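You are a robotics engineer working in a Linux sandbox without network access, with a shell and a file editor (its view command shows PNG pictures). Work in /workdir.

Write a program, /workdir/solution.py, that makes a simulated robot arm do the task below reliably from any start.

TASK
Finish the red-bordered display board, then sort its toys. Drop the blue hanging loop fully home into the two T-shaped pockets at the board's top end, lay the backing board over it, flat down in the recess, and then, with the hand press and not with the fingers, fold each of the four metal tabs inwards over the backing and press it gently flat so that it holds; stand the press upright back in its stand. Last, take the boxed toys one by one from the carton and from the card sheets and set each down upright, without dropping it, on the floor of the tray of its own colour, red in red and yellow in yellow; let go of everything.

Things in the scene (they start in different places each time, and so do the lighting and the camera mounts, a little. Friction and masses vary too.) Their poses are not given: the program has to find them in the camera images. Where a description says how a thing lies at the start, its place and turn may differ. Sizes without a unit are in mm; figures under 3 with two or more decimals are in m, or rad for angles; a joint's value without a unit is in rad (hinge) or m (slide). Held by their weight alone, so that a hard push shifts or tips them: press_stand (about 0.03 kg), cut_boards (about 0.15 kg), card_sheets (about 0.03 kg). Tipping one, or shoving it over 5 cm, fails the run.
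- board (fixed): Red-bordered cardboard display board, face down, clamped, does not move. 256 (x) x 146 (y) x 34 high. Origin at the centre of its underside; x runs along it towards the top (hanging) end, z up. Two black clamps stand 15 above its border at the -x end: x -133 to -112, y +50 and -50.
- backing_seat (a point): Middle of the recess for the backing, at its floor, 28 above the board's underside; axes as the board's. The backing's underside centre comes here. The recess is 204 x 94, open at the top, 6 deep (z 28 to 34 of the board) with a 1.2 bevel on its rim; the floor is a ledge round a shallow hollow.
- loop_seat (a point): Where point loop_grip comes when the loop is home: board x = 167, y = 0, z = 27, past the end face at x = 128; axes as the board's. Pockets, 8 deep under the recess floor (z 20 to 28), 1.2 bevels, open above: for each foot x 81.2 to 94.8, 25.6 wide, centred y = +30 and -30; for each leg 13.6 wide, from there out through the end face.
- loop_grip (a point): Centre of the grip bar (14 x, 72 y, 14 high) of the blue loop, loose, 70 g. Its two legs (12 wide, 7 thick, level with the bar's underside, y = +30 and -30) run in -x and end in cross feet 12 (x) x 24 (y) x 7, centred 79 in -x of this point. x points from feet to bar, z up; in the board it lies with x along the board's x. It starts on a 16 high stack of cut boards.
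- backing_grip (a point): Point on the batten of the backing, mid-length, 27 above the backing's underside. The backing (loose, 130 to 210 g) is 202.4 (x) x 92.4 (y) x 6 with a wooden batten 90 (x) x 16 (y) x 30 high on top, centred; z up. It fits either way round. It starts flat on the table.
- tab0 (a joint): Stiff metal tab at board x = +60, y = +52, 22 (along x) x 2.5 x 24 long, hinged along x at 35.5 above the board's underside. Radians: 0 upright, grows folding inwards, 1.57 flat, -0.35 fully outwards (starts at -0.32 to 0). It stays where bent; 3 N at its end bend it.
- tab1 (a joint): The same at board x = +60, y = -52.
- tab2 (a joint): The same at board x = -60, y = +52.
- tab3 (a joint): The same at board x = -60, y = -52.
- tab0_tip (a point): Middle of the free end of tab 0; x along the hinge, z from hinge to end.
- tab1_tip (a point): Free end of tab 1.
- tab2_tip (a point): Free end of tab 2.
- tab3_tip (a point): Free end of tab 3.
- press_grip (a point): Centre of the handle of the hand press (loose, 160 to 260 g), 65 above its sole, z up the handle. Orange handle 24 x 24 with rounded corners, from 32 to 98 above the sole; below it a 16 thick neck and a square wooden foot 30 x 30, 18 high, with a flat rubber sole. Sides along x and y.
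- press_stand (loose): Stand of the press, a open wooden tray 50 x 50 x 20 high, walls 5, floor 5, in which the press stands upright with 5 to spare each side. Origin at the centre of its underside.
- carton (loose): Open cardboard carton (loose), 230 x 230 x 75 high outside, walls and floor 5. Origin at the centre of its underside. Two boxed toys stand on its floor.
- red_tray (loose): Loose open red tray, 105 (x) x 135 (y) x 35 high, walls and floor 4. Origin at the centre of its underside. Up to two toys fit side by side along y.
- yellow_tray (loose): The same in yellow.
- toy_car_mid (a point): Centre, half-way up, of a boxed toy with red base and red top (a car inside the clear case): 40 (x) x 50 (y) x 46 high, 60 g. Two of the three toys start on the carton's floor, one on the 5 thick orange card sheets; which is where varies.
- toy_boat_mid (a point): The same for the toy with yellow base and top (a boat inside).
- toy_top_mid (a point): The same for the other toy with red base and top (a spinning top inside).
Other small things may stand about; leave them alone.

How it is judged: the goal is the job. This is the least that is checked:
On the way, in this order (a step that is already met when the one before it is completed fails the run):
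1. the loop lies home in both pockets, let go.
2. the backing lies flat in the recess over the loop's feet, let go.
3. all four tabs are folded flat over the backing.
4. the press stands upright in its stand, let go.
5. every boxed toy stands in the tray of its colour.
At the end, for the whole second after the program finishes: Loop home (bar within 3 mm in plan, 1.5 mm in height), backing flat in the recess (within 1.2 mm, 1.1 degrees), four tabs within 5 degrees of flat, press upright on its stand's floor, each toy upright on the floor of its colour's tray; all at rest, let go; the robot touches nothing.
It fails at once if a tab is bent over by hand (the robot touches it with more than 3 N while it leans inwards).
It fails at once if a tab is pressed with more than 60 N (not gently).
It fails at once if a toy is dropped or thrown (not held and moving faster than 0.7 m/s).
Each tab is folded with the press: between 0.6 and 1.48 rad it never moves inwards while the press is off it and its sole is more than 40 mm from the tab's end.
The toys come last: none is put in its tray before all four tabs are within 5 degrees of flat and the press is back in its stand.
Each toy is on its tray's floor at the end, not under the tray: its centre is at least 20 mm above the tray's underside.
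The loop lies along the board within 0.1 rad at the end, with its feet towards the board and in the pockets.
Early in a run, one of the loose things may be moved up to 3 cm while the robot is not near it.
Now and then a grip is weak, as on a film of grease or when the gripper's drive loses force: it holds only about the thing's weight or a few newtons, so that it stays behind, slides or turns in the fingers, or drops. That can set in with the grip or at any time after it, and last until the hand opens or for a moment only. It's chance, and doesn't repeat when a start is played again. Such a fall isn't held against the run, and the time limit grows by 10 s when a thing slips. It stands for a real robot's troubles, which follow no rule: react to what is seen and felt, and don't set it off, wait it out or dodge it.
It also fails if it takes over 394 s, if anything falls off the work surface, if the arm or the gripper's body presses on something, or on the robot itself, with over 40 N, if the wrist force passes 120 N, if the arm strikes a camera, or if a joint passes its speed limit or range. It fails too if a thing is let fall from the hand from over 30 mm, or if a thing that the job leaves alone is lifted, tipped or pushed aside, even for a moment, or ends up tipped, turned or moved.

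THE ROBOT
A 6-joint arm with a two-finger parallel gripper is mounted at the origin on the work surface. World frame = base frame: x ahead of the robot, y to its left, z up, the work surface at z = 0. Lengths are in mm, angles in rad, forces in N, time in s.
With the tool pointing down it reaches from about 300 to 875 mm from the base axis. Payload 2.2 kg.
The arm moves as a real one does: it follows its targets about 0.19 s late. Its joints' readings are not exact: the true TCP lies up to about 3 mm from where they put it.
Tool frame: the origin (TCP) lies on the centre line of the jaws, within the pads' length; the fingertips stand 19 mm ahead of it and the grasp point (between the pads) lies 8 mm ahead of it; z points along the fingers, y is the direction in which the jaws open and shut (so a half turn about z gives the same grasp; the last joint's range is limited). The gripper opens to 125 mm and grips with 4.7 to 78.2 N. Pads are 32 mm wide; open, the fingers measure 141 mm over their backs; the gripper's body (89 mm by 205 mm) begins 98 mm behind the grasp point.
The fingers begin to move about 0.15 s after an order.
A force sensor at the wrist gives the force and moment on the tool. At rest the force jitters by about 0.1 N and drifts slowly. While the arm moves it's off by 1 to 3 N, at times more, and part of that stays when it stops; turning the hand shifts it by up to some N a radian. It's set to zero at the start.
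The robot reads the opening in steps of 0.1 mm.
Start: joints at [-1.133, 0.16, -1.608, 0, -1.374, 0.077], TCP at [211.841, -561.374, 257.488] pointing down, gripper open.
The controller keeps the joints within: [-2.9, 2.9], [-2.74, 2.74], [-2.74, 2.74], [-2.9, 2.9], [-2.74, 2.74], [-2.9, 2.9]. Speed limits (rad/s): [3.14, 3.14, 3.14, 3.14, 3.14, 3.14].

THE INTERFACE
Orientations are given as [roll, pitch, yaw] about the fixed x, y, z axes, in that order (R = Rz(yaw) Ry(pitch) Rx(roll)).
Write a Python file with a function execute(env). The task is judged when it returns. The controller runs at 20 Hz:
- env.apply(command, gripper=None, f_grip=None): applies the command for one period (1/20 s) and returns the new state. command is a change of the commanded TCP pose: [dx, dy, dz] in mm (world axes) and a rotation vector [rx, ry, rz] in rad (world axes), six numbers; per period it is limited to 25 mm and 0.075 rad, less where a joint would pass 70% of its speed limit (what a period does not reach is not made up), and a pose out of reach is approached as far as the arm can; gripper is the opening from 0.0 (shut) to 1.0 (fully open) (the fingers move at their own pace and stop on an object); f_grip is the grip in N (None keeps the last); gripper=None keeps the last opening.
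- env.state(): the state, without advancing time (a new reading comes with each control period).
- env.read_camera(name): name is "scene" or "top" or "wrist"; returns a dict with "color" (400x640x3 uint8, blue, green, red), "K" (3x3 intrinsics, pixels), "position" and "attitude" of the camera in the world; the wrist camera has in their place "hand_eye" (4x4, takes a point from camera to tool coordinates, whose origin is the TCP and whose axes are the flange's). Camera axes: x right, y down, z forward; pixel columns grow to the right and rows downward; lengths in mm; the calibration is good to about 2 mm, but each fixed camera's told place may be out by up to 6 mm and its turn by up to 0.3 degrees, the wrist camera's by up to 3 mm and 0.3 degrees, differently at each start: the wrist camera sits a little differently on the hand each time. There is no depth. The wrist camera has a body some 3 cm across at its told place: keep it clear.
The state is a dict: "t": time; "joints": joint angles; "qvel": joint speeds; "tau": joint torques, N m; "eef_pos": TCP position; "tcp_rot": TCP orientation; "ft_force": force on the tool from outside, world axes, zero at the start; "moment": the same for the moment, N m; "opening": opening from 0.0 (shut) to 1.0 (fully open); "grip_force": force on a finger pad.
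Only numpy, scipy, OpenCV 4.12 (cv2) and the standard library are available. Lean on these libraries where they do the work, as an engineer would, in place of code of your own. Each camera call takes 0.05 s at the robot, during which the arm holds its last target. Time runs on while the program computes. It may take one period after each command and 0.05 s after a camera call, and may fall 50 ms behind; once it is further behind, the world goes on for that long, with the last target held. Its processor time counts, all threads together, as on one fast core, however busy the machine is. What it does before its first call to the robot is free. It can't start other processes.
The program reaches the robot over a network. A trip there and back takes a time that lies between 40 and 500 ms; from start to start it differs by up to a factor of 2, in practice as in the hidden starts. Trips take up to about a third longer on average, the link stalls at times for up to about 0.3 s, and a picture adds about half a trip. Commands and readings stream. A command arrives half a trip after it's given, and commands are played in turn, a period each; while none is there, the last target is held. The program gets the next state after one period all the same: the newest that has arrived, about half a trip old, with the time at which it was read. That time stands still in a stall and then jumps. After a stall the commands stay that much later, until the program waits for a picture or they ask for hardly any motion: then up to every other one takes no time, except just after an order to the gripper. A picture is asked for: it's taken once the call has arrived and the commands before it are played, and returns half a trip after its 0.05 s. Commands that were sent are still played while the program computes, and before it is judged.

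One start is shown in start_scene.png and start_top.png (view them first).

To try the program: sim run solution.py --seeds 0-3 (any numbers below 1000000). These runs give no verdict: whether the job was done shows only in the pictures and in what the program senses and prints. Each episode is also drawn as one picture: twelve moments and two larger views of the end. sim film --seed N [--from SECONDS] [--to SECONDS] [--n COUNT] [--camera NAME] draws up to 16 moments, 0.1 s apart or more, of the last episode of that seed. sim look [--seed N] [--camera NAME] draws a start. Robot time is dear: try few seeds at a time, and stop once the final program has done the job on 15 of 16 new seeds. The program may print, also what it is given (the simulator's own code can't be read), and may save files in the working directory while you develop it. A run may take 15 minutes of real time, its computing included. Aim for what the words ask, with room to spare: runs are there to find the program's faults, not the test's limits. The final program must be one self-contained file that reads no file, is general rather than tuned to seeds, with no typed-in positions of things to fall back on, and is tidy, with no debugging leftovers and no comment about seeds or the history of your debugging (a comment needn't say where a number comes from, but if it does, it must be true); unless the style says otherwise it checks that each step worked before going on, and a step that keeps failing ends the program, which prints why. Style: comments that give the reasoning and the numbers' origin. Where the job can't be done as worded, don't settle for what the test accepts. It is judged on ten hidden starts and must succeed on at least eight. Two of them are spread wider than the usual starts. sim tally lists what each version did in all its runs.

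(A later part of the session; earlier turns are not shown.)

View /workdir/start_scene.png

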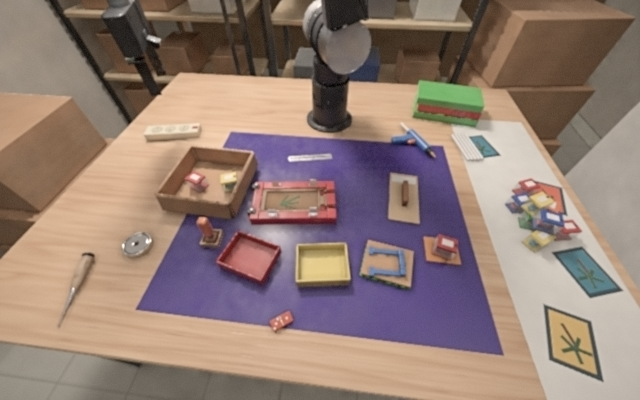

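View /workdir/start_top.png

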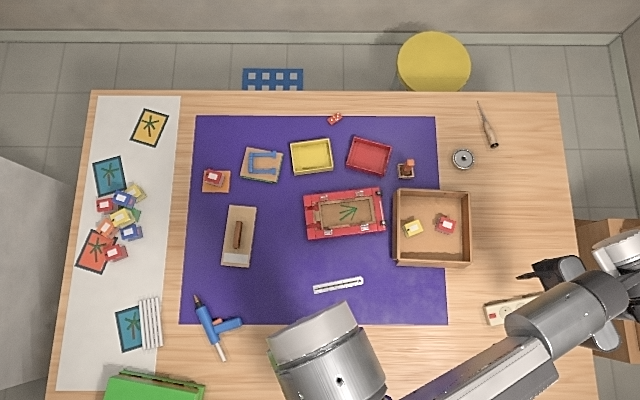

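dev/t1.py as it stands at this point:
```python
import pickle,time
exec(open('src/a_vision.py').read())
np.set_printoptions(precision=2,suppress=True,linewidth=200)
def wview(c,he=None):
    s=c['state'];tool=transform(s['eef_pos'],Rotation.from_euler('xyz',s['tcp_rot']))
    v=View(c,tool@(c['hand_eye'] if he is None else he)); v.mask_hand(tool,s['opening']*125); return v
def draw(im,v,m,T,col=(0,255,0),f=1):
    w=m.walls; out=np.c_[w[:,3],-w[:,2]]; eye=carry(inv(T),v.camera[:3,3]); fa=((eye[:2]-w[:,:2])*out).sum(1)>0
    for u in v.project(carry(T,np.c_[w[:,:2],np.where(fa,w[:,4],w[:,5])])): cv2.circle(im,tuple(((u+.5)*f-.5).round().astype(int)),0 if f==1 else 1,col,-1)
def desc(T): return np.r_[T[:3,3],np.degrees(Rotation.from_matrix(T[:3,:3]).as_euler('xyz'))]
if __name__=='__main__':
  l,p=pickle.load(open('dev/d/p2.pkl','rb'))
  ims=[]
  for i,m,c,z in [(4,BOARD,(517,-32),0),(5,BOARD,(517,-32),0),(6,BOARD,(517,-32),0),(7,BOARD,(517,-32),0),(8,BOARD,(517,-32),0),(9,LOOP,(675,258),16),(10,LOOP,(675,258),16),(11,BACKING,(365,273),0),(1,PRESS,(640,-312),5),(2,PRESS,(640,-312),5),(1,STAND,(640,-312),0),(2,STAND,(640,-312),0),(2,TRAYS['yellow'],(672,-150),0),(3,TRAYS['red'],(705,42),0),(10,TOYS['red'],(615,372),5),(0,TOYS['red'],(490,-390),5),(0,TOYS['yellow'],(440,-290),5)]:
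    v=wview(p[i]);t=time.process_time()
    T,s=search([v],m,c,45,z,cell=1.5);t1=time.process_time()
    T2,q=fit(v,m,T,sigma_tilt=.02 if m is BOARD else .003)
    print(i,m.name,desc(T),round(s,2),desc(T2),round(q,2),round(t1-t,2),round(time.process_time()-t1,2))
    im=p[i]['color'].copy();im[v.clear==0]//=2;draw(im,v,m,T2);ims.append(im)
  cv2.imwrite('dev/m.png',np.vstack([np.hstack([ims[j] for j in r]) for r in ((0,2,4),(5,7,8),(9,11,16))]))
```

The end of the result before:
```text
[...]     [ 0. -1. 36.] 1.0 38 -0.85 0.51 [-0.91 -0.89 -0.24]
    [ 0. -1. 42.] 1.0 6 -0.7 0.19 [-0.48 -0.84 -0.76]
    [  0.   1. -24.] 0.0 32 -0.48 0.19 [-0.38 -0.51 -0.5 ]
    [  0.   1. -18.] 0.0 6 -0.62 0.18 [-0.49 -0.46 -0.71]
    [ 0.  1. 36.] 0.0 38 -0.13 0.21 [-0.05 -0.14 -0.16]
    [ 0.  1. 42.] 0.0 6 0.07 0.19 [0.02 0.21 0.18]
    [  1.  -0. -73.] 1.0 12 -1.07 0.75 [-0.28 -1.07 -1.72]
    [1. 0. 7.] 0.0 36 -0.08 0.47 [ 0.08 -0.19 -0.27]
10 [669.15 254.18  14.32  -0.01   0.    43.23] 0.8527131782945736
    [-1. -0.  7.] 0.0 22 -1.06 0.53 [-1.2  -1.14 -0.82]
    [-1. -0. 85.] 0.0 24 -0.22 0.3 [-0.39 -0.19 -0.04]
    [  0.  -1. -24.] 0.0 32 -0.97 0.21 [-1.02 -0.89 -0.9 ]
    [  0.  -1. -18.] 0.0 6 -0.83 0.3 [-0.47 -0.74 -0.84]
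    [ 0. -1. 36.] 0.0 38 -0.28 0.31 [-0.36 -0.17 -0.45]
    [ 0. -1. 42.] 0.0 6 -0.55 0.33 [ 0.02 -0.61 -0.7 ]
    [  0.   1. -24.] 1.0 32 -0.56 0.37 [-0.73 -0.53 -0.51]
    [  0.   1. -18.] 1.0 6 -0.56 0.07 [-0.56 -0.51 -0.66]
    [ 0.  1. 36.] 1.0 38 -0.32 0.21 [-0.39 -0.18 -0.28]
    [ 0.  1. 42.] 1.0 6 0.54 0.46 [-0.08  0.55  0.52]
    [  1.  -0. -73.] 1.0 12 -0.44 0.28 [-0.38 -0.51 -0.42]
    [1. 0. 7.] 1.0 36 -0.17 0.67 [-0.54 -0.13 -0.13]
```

```bash
cd /workdir; cat > dev/t3.py <<'E'
__name__='x'
exec(open('dev/t1.py').read())
l,p=pickle.load(open('dev/d/p2.pkl','rb'))
# finger lines in start picture
c=dict(p[0]); c['color']=cv2.imread('pics/look_7.png')
for nm,cc in (('start',c),('v2',p[2]),('v11',p[11])):
  v=View(cc,c['hand_eye']); Y=v.ycc[...,0]
  print(nm)
  for s in (-1,1):
    for name,a,b,o in [('tip',(13,62.5,19),(-13,62.5,19),(0,0,1)),('low',(-16,62.5,15),(-16,62.5,-20),(-1,0,0)),('outer',(17,70.5,12),(17,70.5,-30),(1,0,0))]:
        P=np.linspace(a,b,12)*[1,s,1]; uv=v.project(P); t=uv[-1]-uv[0]; t/=norm(t); n=np.array([t[1],-t[0]]); n*=np.sign((v.project(P[0]+o)-uv[0])@n)
        off=np.arange(-24,25)/2; pr=sum(sample(Y,uv[:,None]+off[:,None]*n+d*t) for d in(-2,-1,0,1,2))/5; g=np.gradient(pr,axis=1)
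        print(s,name,off[g.argmax(1)], uv[[0,-1]].round().ravel())
# bundle
obs=[]
for i in (4,5,6,7,8):
    v=wview(p[i]);T,q=fit(v,BOARD,pose(508,-32,0,np.radians(81.8)),sigma_tilt=.02);m=BOARD
    w=m.walls; tg=np.c_[w[:,2:4],0*w[:,0]];out=np.cross(tg,[0,0,1]); eye=carry(inv(T),v.camera[:3,3]); fa=((eye[:2]-w[:,:2])*out[:,:2]).sum(1)>0
    P=np.c_[w[:,:2],np.where(fa,w[:,4],w[:,5])]
    uv,n,seen,f=find_edges(v,carry(T,P),tg@T[:3,:3].T,out@T[:3,:3].T,m.paint,2)
    obs.append((v.camera@inv(p[i]['hand_eye']),P[f],uv[f],n[f],out[f]))
K=p[0]['K'];he=p[0]['hand_eye']
def res(q,sg):
    H=he.copy();H[:3,3]+=q[:3];H[:3,:3]=Rotation.from_rotvec(q[3:6]).as_matrix()@H[:3,:3]
    B=pose(508,-32,0,np.radians(81.8))@transform(q[6:9],Rotation.from_rotvec(q[9:12]));r=[]
    for j,(tool,P,uv,n,out) in enumerate(obs):
        inner=(abs(P[:,0])<110)&(abs(P[:,1])<50)
        x=carry(inv(tool@H),carry(B,P+out*np.where(inner,q[14],q[15])[:,None]+np.outer(~inner,[0,0,q[16]]))+q[17+3*j:20+3*j]);x=x[:,:2]/x[:,2:];x=x*(1+q[12]*(x*x).sum(1,keepdims=True))
        r.append(((x*K[0,0]*(1+q[13])+K[:2,2]-uv)*n).sum(1))
    return np.r_[np.concatenate(r),q/sg]
for k1,fs,wo in((1e-6,1e-6,1e-6),(1,1e-6,1e-6),(1,.02,1e-6),(1,.02,2)):
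    sg=np.r_[[10]*3,[.02]*3,[30]*3,[.1]*3,k1,fs,wo,wo,wo,[.5]*15]
    o=least_squares(res,np.zeros(32),args=(sg,),loss='soft_l1',f_scale=.3,x_scale=sg);np.set_printoptions(precision=4);print(o.cost,o.x[:6],o.x[6:12],o.x[12:17],o.x[17:].round(2))
E
python3 dev/t3.py
```

```text
start
-1 tip [-8.  -2.  -2.  -2.  -2.  -2.  -2.  -2.  -1.5 -2.  -7.5 -3.5] [161. 223. 165. 272.]
-1 low [1.  1.5 1.5 2.  2.  1.5 2.  2.  2.  2.  2.5 2. ] [163. 281. 133. 316.]
-1 outer [-7.  -7.  -7.  -7.  -7.  -6.5 -7.  -7.  -6.5 -6.5 -6.5 -6. ] [138. 219.  92. 250.]
1 tip [-7.5 -1.5 -1.  -1.5 -1.5 -1.5 -1.5 -1.  -1.5 -1.5 -1.  -1. ] [416. 223. 413. 272.]
1 low [0.  0.5 0.5 0.5 0.5 0.5 0.  0.  0.  0.  0.  0. ] [415. 281. 432. 316.]
1 outer [-5.5 -5.5 -5.  -5.  -4.5 -4.5 -4.  -4.  -3.5 -3.  -3.  -2.5] [436. 219. 464. 250.]
v2
-1 tip [ -8.   -2.   -2.   -2.   -4.   -2.   -2.   -2.   -1.5 -11.   -2.   -3.5] [161. 223. 165. 272.]
-1 low [1.5 2.  2.  2.  8.5 2.  2.  2.  2.  2.5 2.5 2.5] [163. 281. 133. 316.]
-1 outer [-7.  -7.  -7.  -7.  -7.  -6.5 -6.5 -6.5 -6.5 -6.5 -6.5 -6. ] [138. 219.  92. 250.]
1 tip [ -6.5  -4.5  -2.  -11.5  -6.5 -11.  -10.   -5.   -7.5  -9.5 -12.  -12. ] [416. 223. 413. 272.]
1 low [ -6.5  11.   11.5  12.   12.   12.   -4.  -11.   -2.5  -1.   -0.5  -2.5] [415. 281. 432. 316.]
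1 outer [-5.5 -5.5 -5.  -5.  -4.5 -4.5 -4.  -4.  -3.5 -3.  -3.  -2.5] [436. 219. 464. 250.]
v11
-1 tip [ -8.   -2.   -2.   -7.5  -4.   -7.5  -7.5 -11.   -7.5 -11.   -7.5 -10.5] [161. 223. 165. 272.]
-1 low [1.5 2.  2.  2.  2.  2.  2.5 2.5 2.5 2.5 2.5 3. ] [163. 281. 133. 316.]
-1 outer [-7.  -7.  -7.  -7.  -7.  -6.5 -6.5 -6.5 -6.5 -6.5 -6.5 -6. ] [138. 219.  92. 250.]
1 tip [ -6.5  -1.5  -1.   -4.  -11.5  -8.5 -11.   -4.   -6.5  -9.5 -10.   -6. ] [416. 223. 413. 272.]
1 low [ -7.5  -5.  -11.  -10.5  -7.5  -8.5  -8.   -2.5  -5.5  -4.5  -6.5  -5.5] [415. 281. 432. 316.]
1 outer [-5.5 -5.5 -5.  -5.  -4.5 -4.5 -4.  -4.  -3.5 -3.  -3.  -2.5] [436. 219. 464. 250.]
110.63426898645984 [ 0.694  -1.1959  0.2872 -0.0064  0.0013  0.005 ] [-0.628  -0.9685  2.6592  0.0051  0.0012 -0.0036] [-0. -0.  0.  0.  0.] [-0.25  0.07 -0.88 -0.18  0.18  0.02  0.25  0.1   0.28  0.16 -0.27  0.21  0.01 -0.28 -0.25]
110.13137259866738 [ 0.8072 -0.9652  0.3061 -0.0057  0.0008  0.0054] [-0.5847 -0.9811  2.887   0.0048  0.0016 -0.0039] [-0.005 -0.     0.     0.     0.   ] [-0.21  0.07 -0.84 -0.19  0.22  0.03  0.23  0.1   0.3   0.15 -0.25  0.16  0.01 -0.4  -0.21]
102.23847695859504 [-10.6533  -1.9678   1.0092  -0.006    0.0205  -0.0185] [-0.8756 -1.2502 27.3817 -0.0011  0.0015  0.0199] [-0.0023 -0.094   0.      0.      0.    ] [-1.13  0.21 -1.52  2.39 -0.14  6.98  0.02  0.02  0.2   0.02 -0.02  0.03 -0.04 -0.02 -4.67]
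63.02214483895103 [ 1.1533 -0.8926  0.0686 -0.0063  0.002   0.0047] [-1.0504 -1.3109  0.5805 -0.0026  0.0003 -0.003 ] [-0.0007 -0.0075 -0.5404  1.257   0.2478] [-0.1   0.08 -0.18  0.29  0.07 -0.01 -0.03 -0.02  0.06 -0.03  0.03  0.08  0.   -0.82  0.  ]
```

```bash
cd /workdir; cat > dev/p3.py <<'E'
import numpy as np,pickle,os
def execute(env):
    c=env.read_camera("wrist"); c['state']=env.state()
    pickle.dump(c,open(f"/workdir/dev/d/w_{int(c['K'][0,0]*1000)}.pkl",'wb'))
    print(c['K'][0,0].round(1),c['K'][:2,2].round(1),c['hand_eye'][:3,3].round(1),c['hand_eye'][:3,2].round(3))
E
sim run dev/p3.py --seeds 0-19 | grep -A1 printed | grep -v -e printed -e '--'
cat > dev/t4.py <<'E'
__name__='x'
exec(open('dev/t1.py').read())
import glob
rows=[];ims=[]
for f in sorted(glob.glob('dev/d/w_*.pkl')):
  c=pickle.load(open(f,'rb'));v=View(c,c['hand_eye']); Y=v.ycc[...,0]; r=[]; ims.append(c['color'][170:380,40:600])
  for s in (-1,1):
    for name,a,b,o in [('tip',(11,62.5,17),(-13,62.5,17),(0,0,1)),('low',(-16,62.5,13),(-16,62.5,-15),(-1,0,0)),('outer',(15,67.5,12),(15,67.5,-5),(1,0,0)),('outer',(15,67.5,-20),(15,67.5,-35),(1,0,0))]:
        P=np.linspace(a,b,12)*[1,s,1]; uv=v.project(P); t=uv[-1]-uv[0]; t/=norm(t); n=np.array([t[1],-t[0]]); n*=np.sign((v.project(P[0]+o)-uv[0])@n)
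        off=np.arange(-48,49)/4; pr=sum(sample(Y,uv[:,None]+off[:,None]*n+d*t) for d in(-2,-1,0,1,2))/5; g=cv2.GaussianBlur(np.gradient(pr,axis=1),(9,1),1.5)
        r.append(np.median(off[g.argmax(1)]))
  rows.append(r);print(np.array(r))
print(np.mean(rows,0),np.std(rows,0))
cv2.imwrite('dev/m.png',np.vstack([np.hstack(ims[i:i+3]) for i in range(0,18,3)]))
E
python3 dev/t4.py
```

View /workdir/dev/m.png

```text
    437.1 [322.6 197.2] [  75.1   17.1 -186.2] [-0.233 -0.002  0.972]
    437.1 [322.6 197.2] [  75.1   17.1 -186.2] [-0.233 -0.002  0.972]
    437.1 [322.6 197.2] [  75.1   17.1 -186.2] [-0.233 -0.002  0.972]
    437.1 [322.6 197.2] [  75.1   17.1 -186.2] [-0.233 -0.002  0.972]
    437.1 [322.6 197.2] [  75.1   17.1 -186.2] [-0.233 -0.002  0.972]
    437.1 [322.6 197.2] [  75.1   17.1 -186.2] [-0.233 -0.002  0.972]
    437.1 [322.6 197.2] [  75.1   17.1 -186.2] [-0.233 -0.002  0.972]
    437.1 [322.6 197.2] [  75.1   17.1 -186.2] [-0.233 -0.002  0.972]
    437.1 [322.6 197.2] [  75.1   17.1 -186.2] [-0.233 -0.002  0.972]
    437.1 [322.6 197.2] [  75.1   17.1 -186.2] [-0.233 -0.002  0.972]
    437.1 [322.6 197.2] [  75.1   17.1 -186.2] [-0.233 -0.002  0.972]
    437.1 [322.6 197.2] [  75.1   17.1 -186.2] [-0.233 -0.002  0.972]
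    437.1 [322.6 197.2] [  75.1   17.1 -186.2] [-0.233 -0.002  0.972]
    437.1 [322.6 197.2] [  75.1   17.1 -186.2] [-0.233 -0.002  0.972]
    437.1 [322.6 197.2] [  75.1   17.1 -186.2] [-0.233 -0.002  0.972]
    437.1 [322.6 197.2] [  75.1   17.1 -186.2] [-0.233 -0.002  0.972]
    437.1 [322.6 197.2] [  75.1   17.1 -186.2] [-0.233 -0.002  0.972]
    437.1 [322.6 197.2] [  75.1   17.1 -186.2] [-0.233 -0.002  0.972]
    437.1 [322.6 197.2] [  75.1   17.1 -186.2] [-0.233 -0.002  0.972]
    437.1 [322.6 197.2] [  75.1   17.1 -186.2] [-0.233 -0.002  0.972]
[-4.12 -4.25  5.75  9.    4.25  4.12  0.88  3.75]
[-4.12 -4.25  5.75  9.    4.25  4.12  0.88  3.75] [0. 0. 0. 0. 0. 0. 0. 0.]
Traceback (most recent call last):
  File "/workdir/dev/t4.py", line 14, in <module>
    cv2.imwrite('dev/m.png',np.vstack([np.hstack(ims[i:i+3]) for i in range(0,18,3)]))
                                       ~~~~~~~~~^^^^^^^^^^^^
ValueError: need at least one array to concatenate
```

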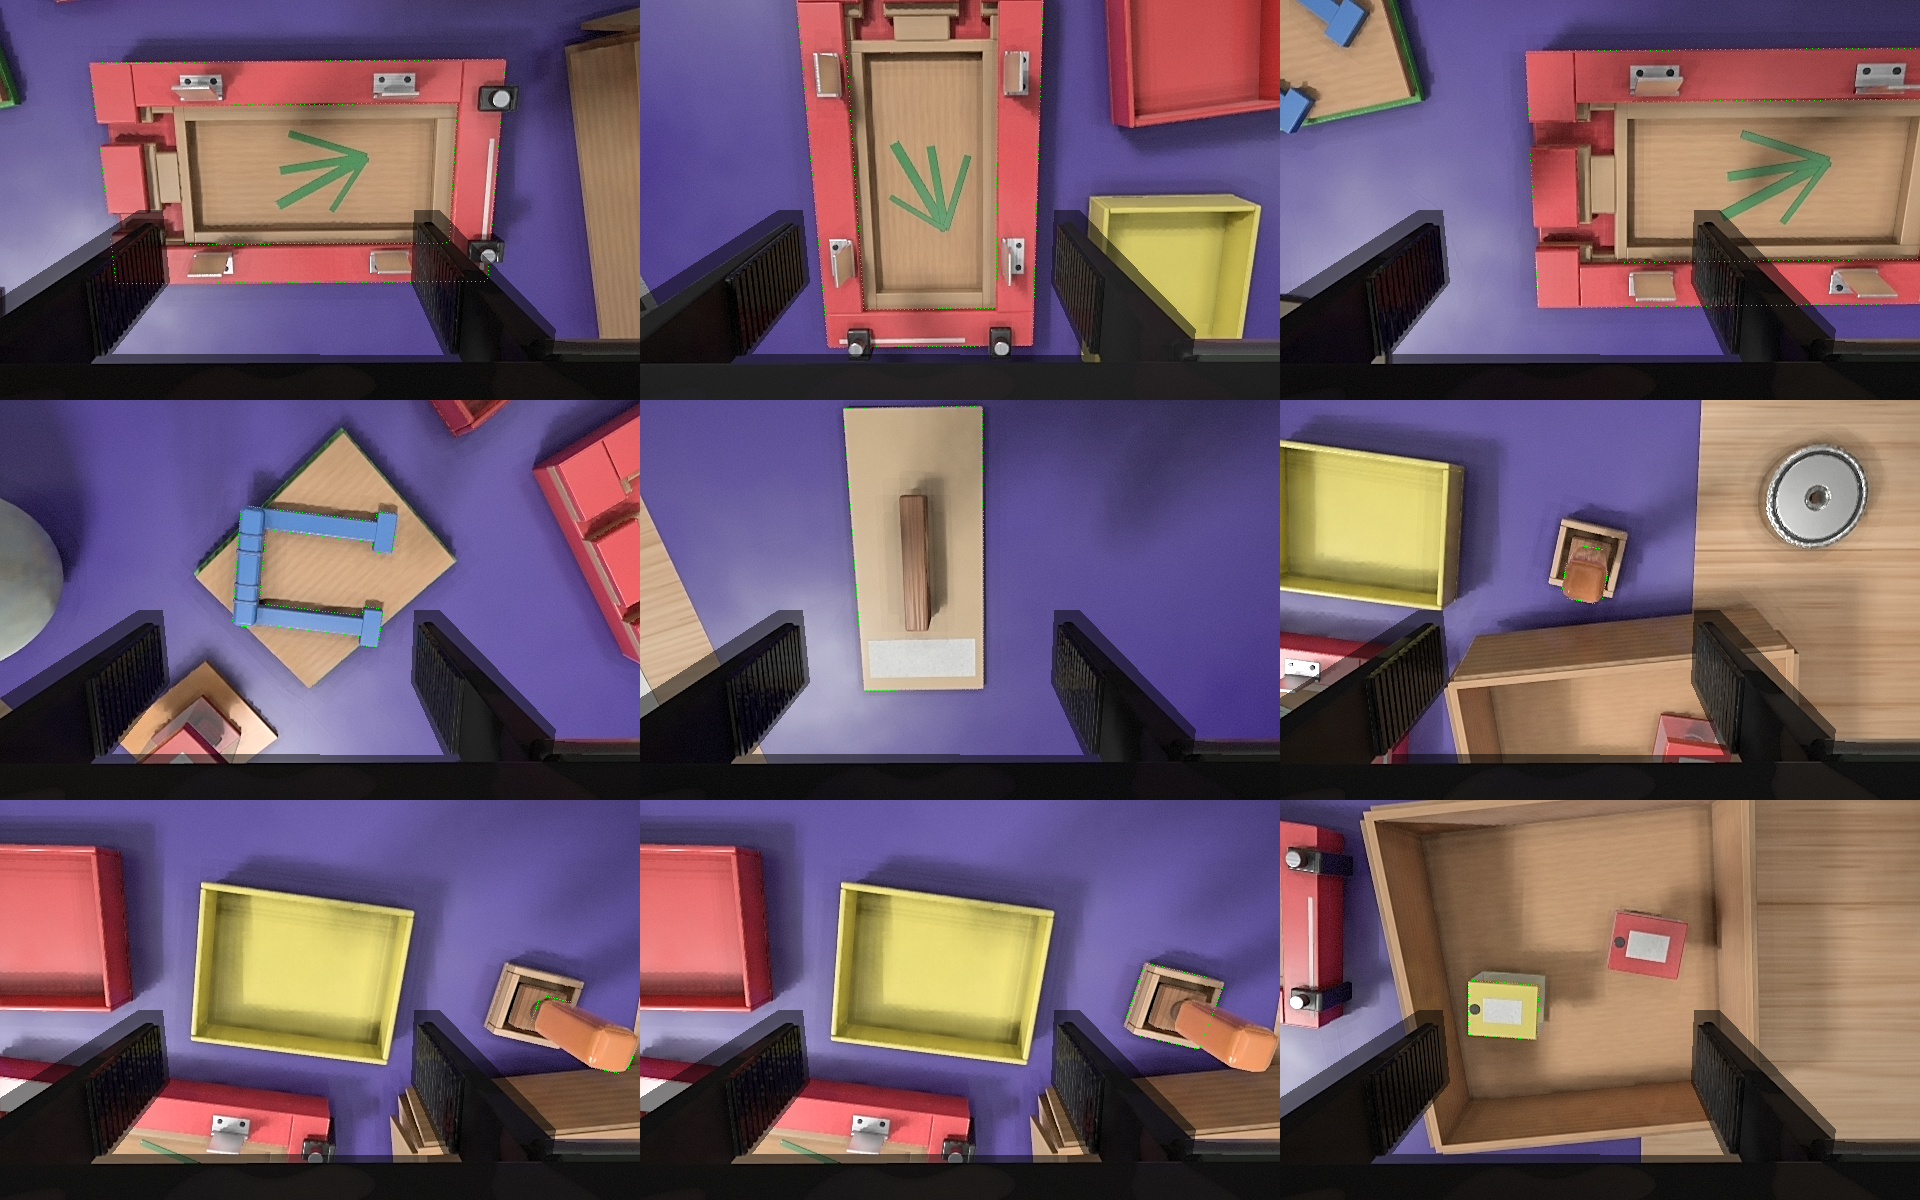

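```bash
cd /workdir; for s in $(seq 0 17); do f=$(sim look --seed $s --camera wrist | cut -d' ' -f2); cp $f dev/d/wl_$s.png; done
sed -i "s#for f in sorted(glob.glob('dev/d/w_\*.pkl')):#for i in range(18):#; s#c=pickle.load(open(f,'rb'));#c=pickle.load(open(glob.glob('dev/d/w_*.pkl')[0],'rb'));c['color']=cv2.imread(f'dev/d/wl_{i}.png');#" dev/t4.py; python3 dev/t4.py
```

View /workdir/dev/m.png

```text
[-0.5   1.75  0.5   2.5  -0.5   0.25  2.75  6.5 ]
[-5.5  -3.5   0.5   7.88  5.25  5.5  -1.    1.88]
[-8.25  1.5   0.38  2.    0.25  1.5   1.25  4.38]
[-9.5  -2.    4.75  7.5   0.75  0.12  4.25  8.12]
[ 0.88 -2.5   5.5   8.5   2.25 -0.5   5.62  9.62]
[ 1.5  -4.25  8.38 12.    0.12 -3.25  9.   -2.  ]
[-2.88 -0.12  2.88  5.5  -1.5  -1.    4.88  8.62]
[-8.25 -2.5   4.25  7.5   2.38  1.75  2.88  6.38]
[-8.38 -2.75  4.5   7.25  2.5   3.    1.12  4.  ]
[ 1.    0.    4.12  5.88 -1.62 -2.5   6.12 10.12]
[-5.88 -2.75  3.75  6.5   6.    5.88 -1.62  1.38]
[-2.75  3.   -0.75  1.25 -0.75  0.5   2.38  5.25]
[-3.25 -3.75  6.62  9.88  1.    0.25  4.75  8.38]
[-3.75  0.75  2.12  5.5  -3.12 -3.    6.62 10.12]
[-5.5   0.5   0.88  3.75 -0.25  0.38  3.    6.5 ]
[-10.25  -7.    11.12  11.12   6.     6.    -0.12   3.  ]
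[-6.62 -0.25  2.12  4.62  1.5   3.    0.5   3.62]
[-6.75 -5.5   6.    0.75  1.   -0.5   5.88  9.62]
[-4.7  -1.63  3.76  6.1   1.18  0.97  3.24  5.86] [3.6  2.61 2.99 3.15 2.49 2.74 2.81 3.35]
```

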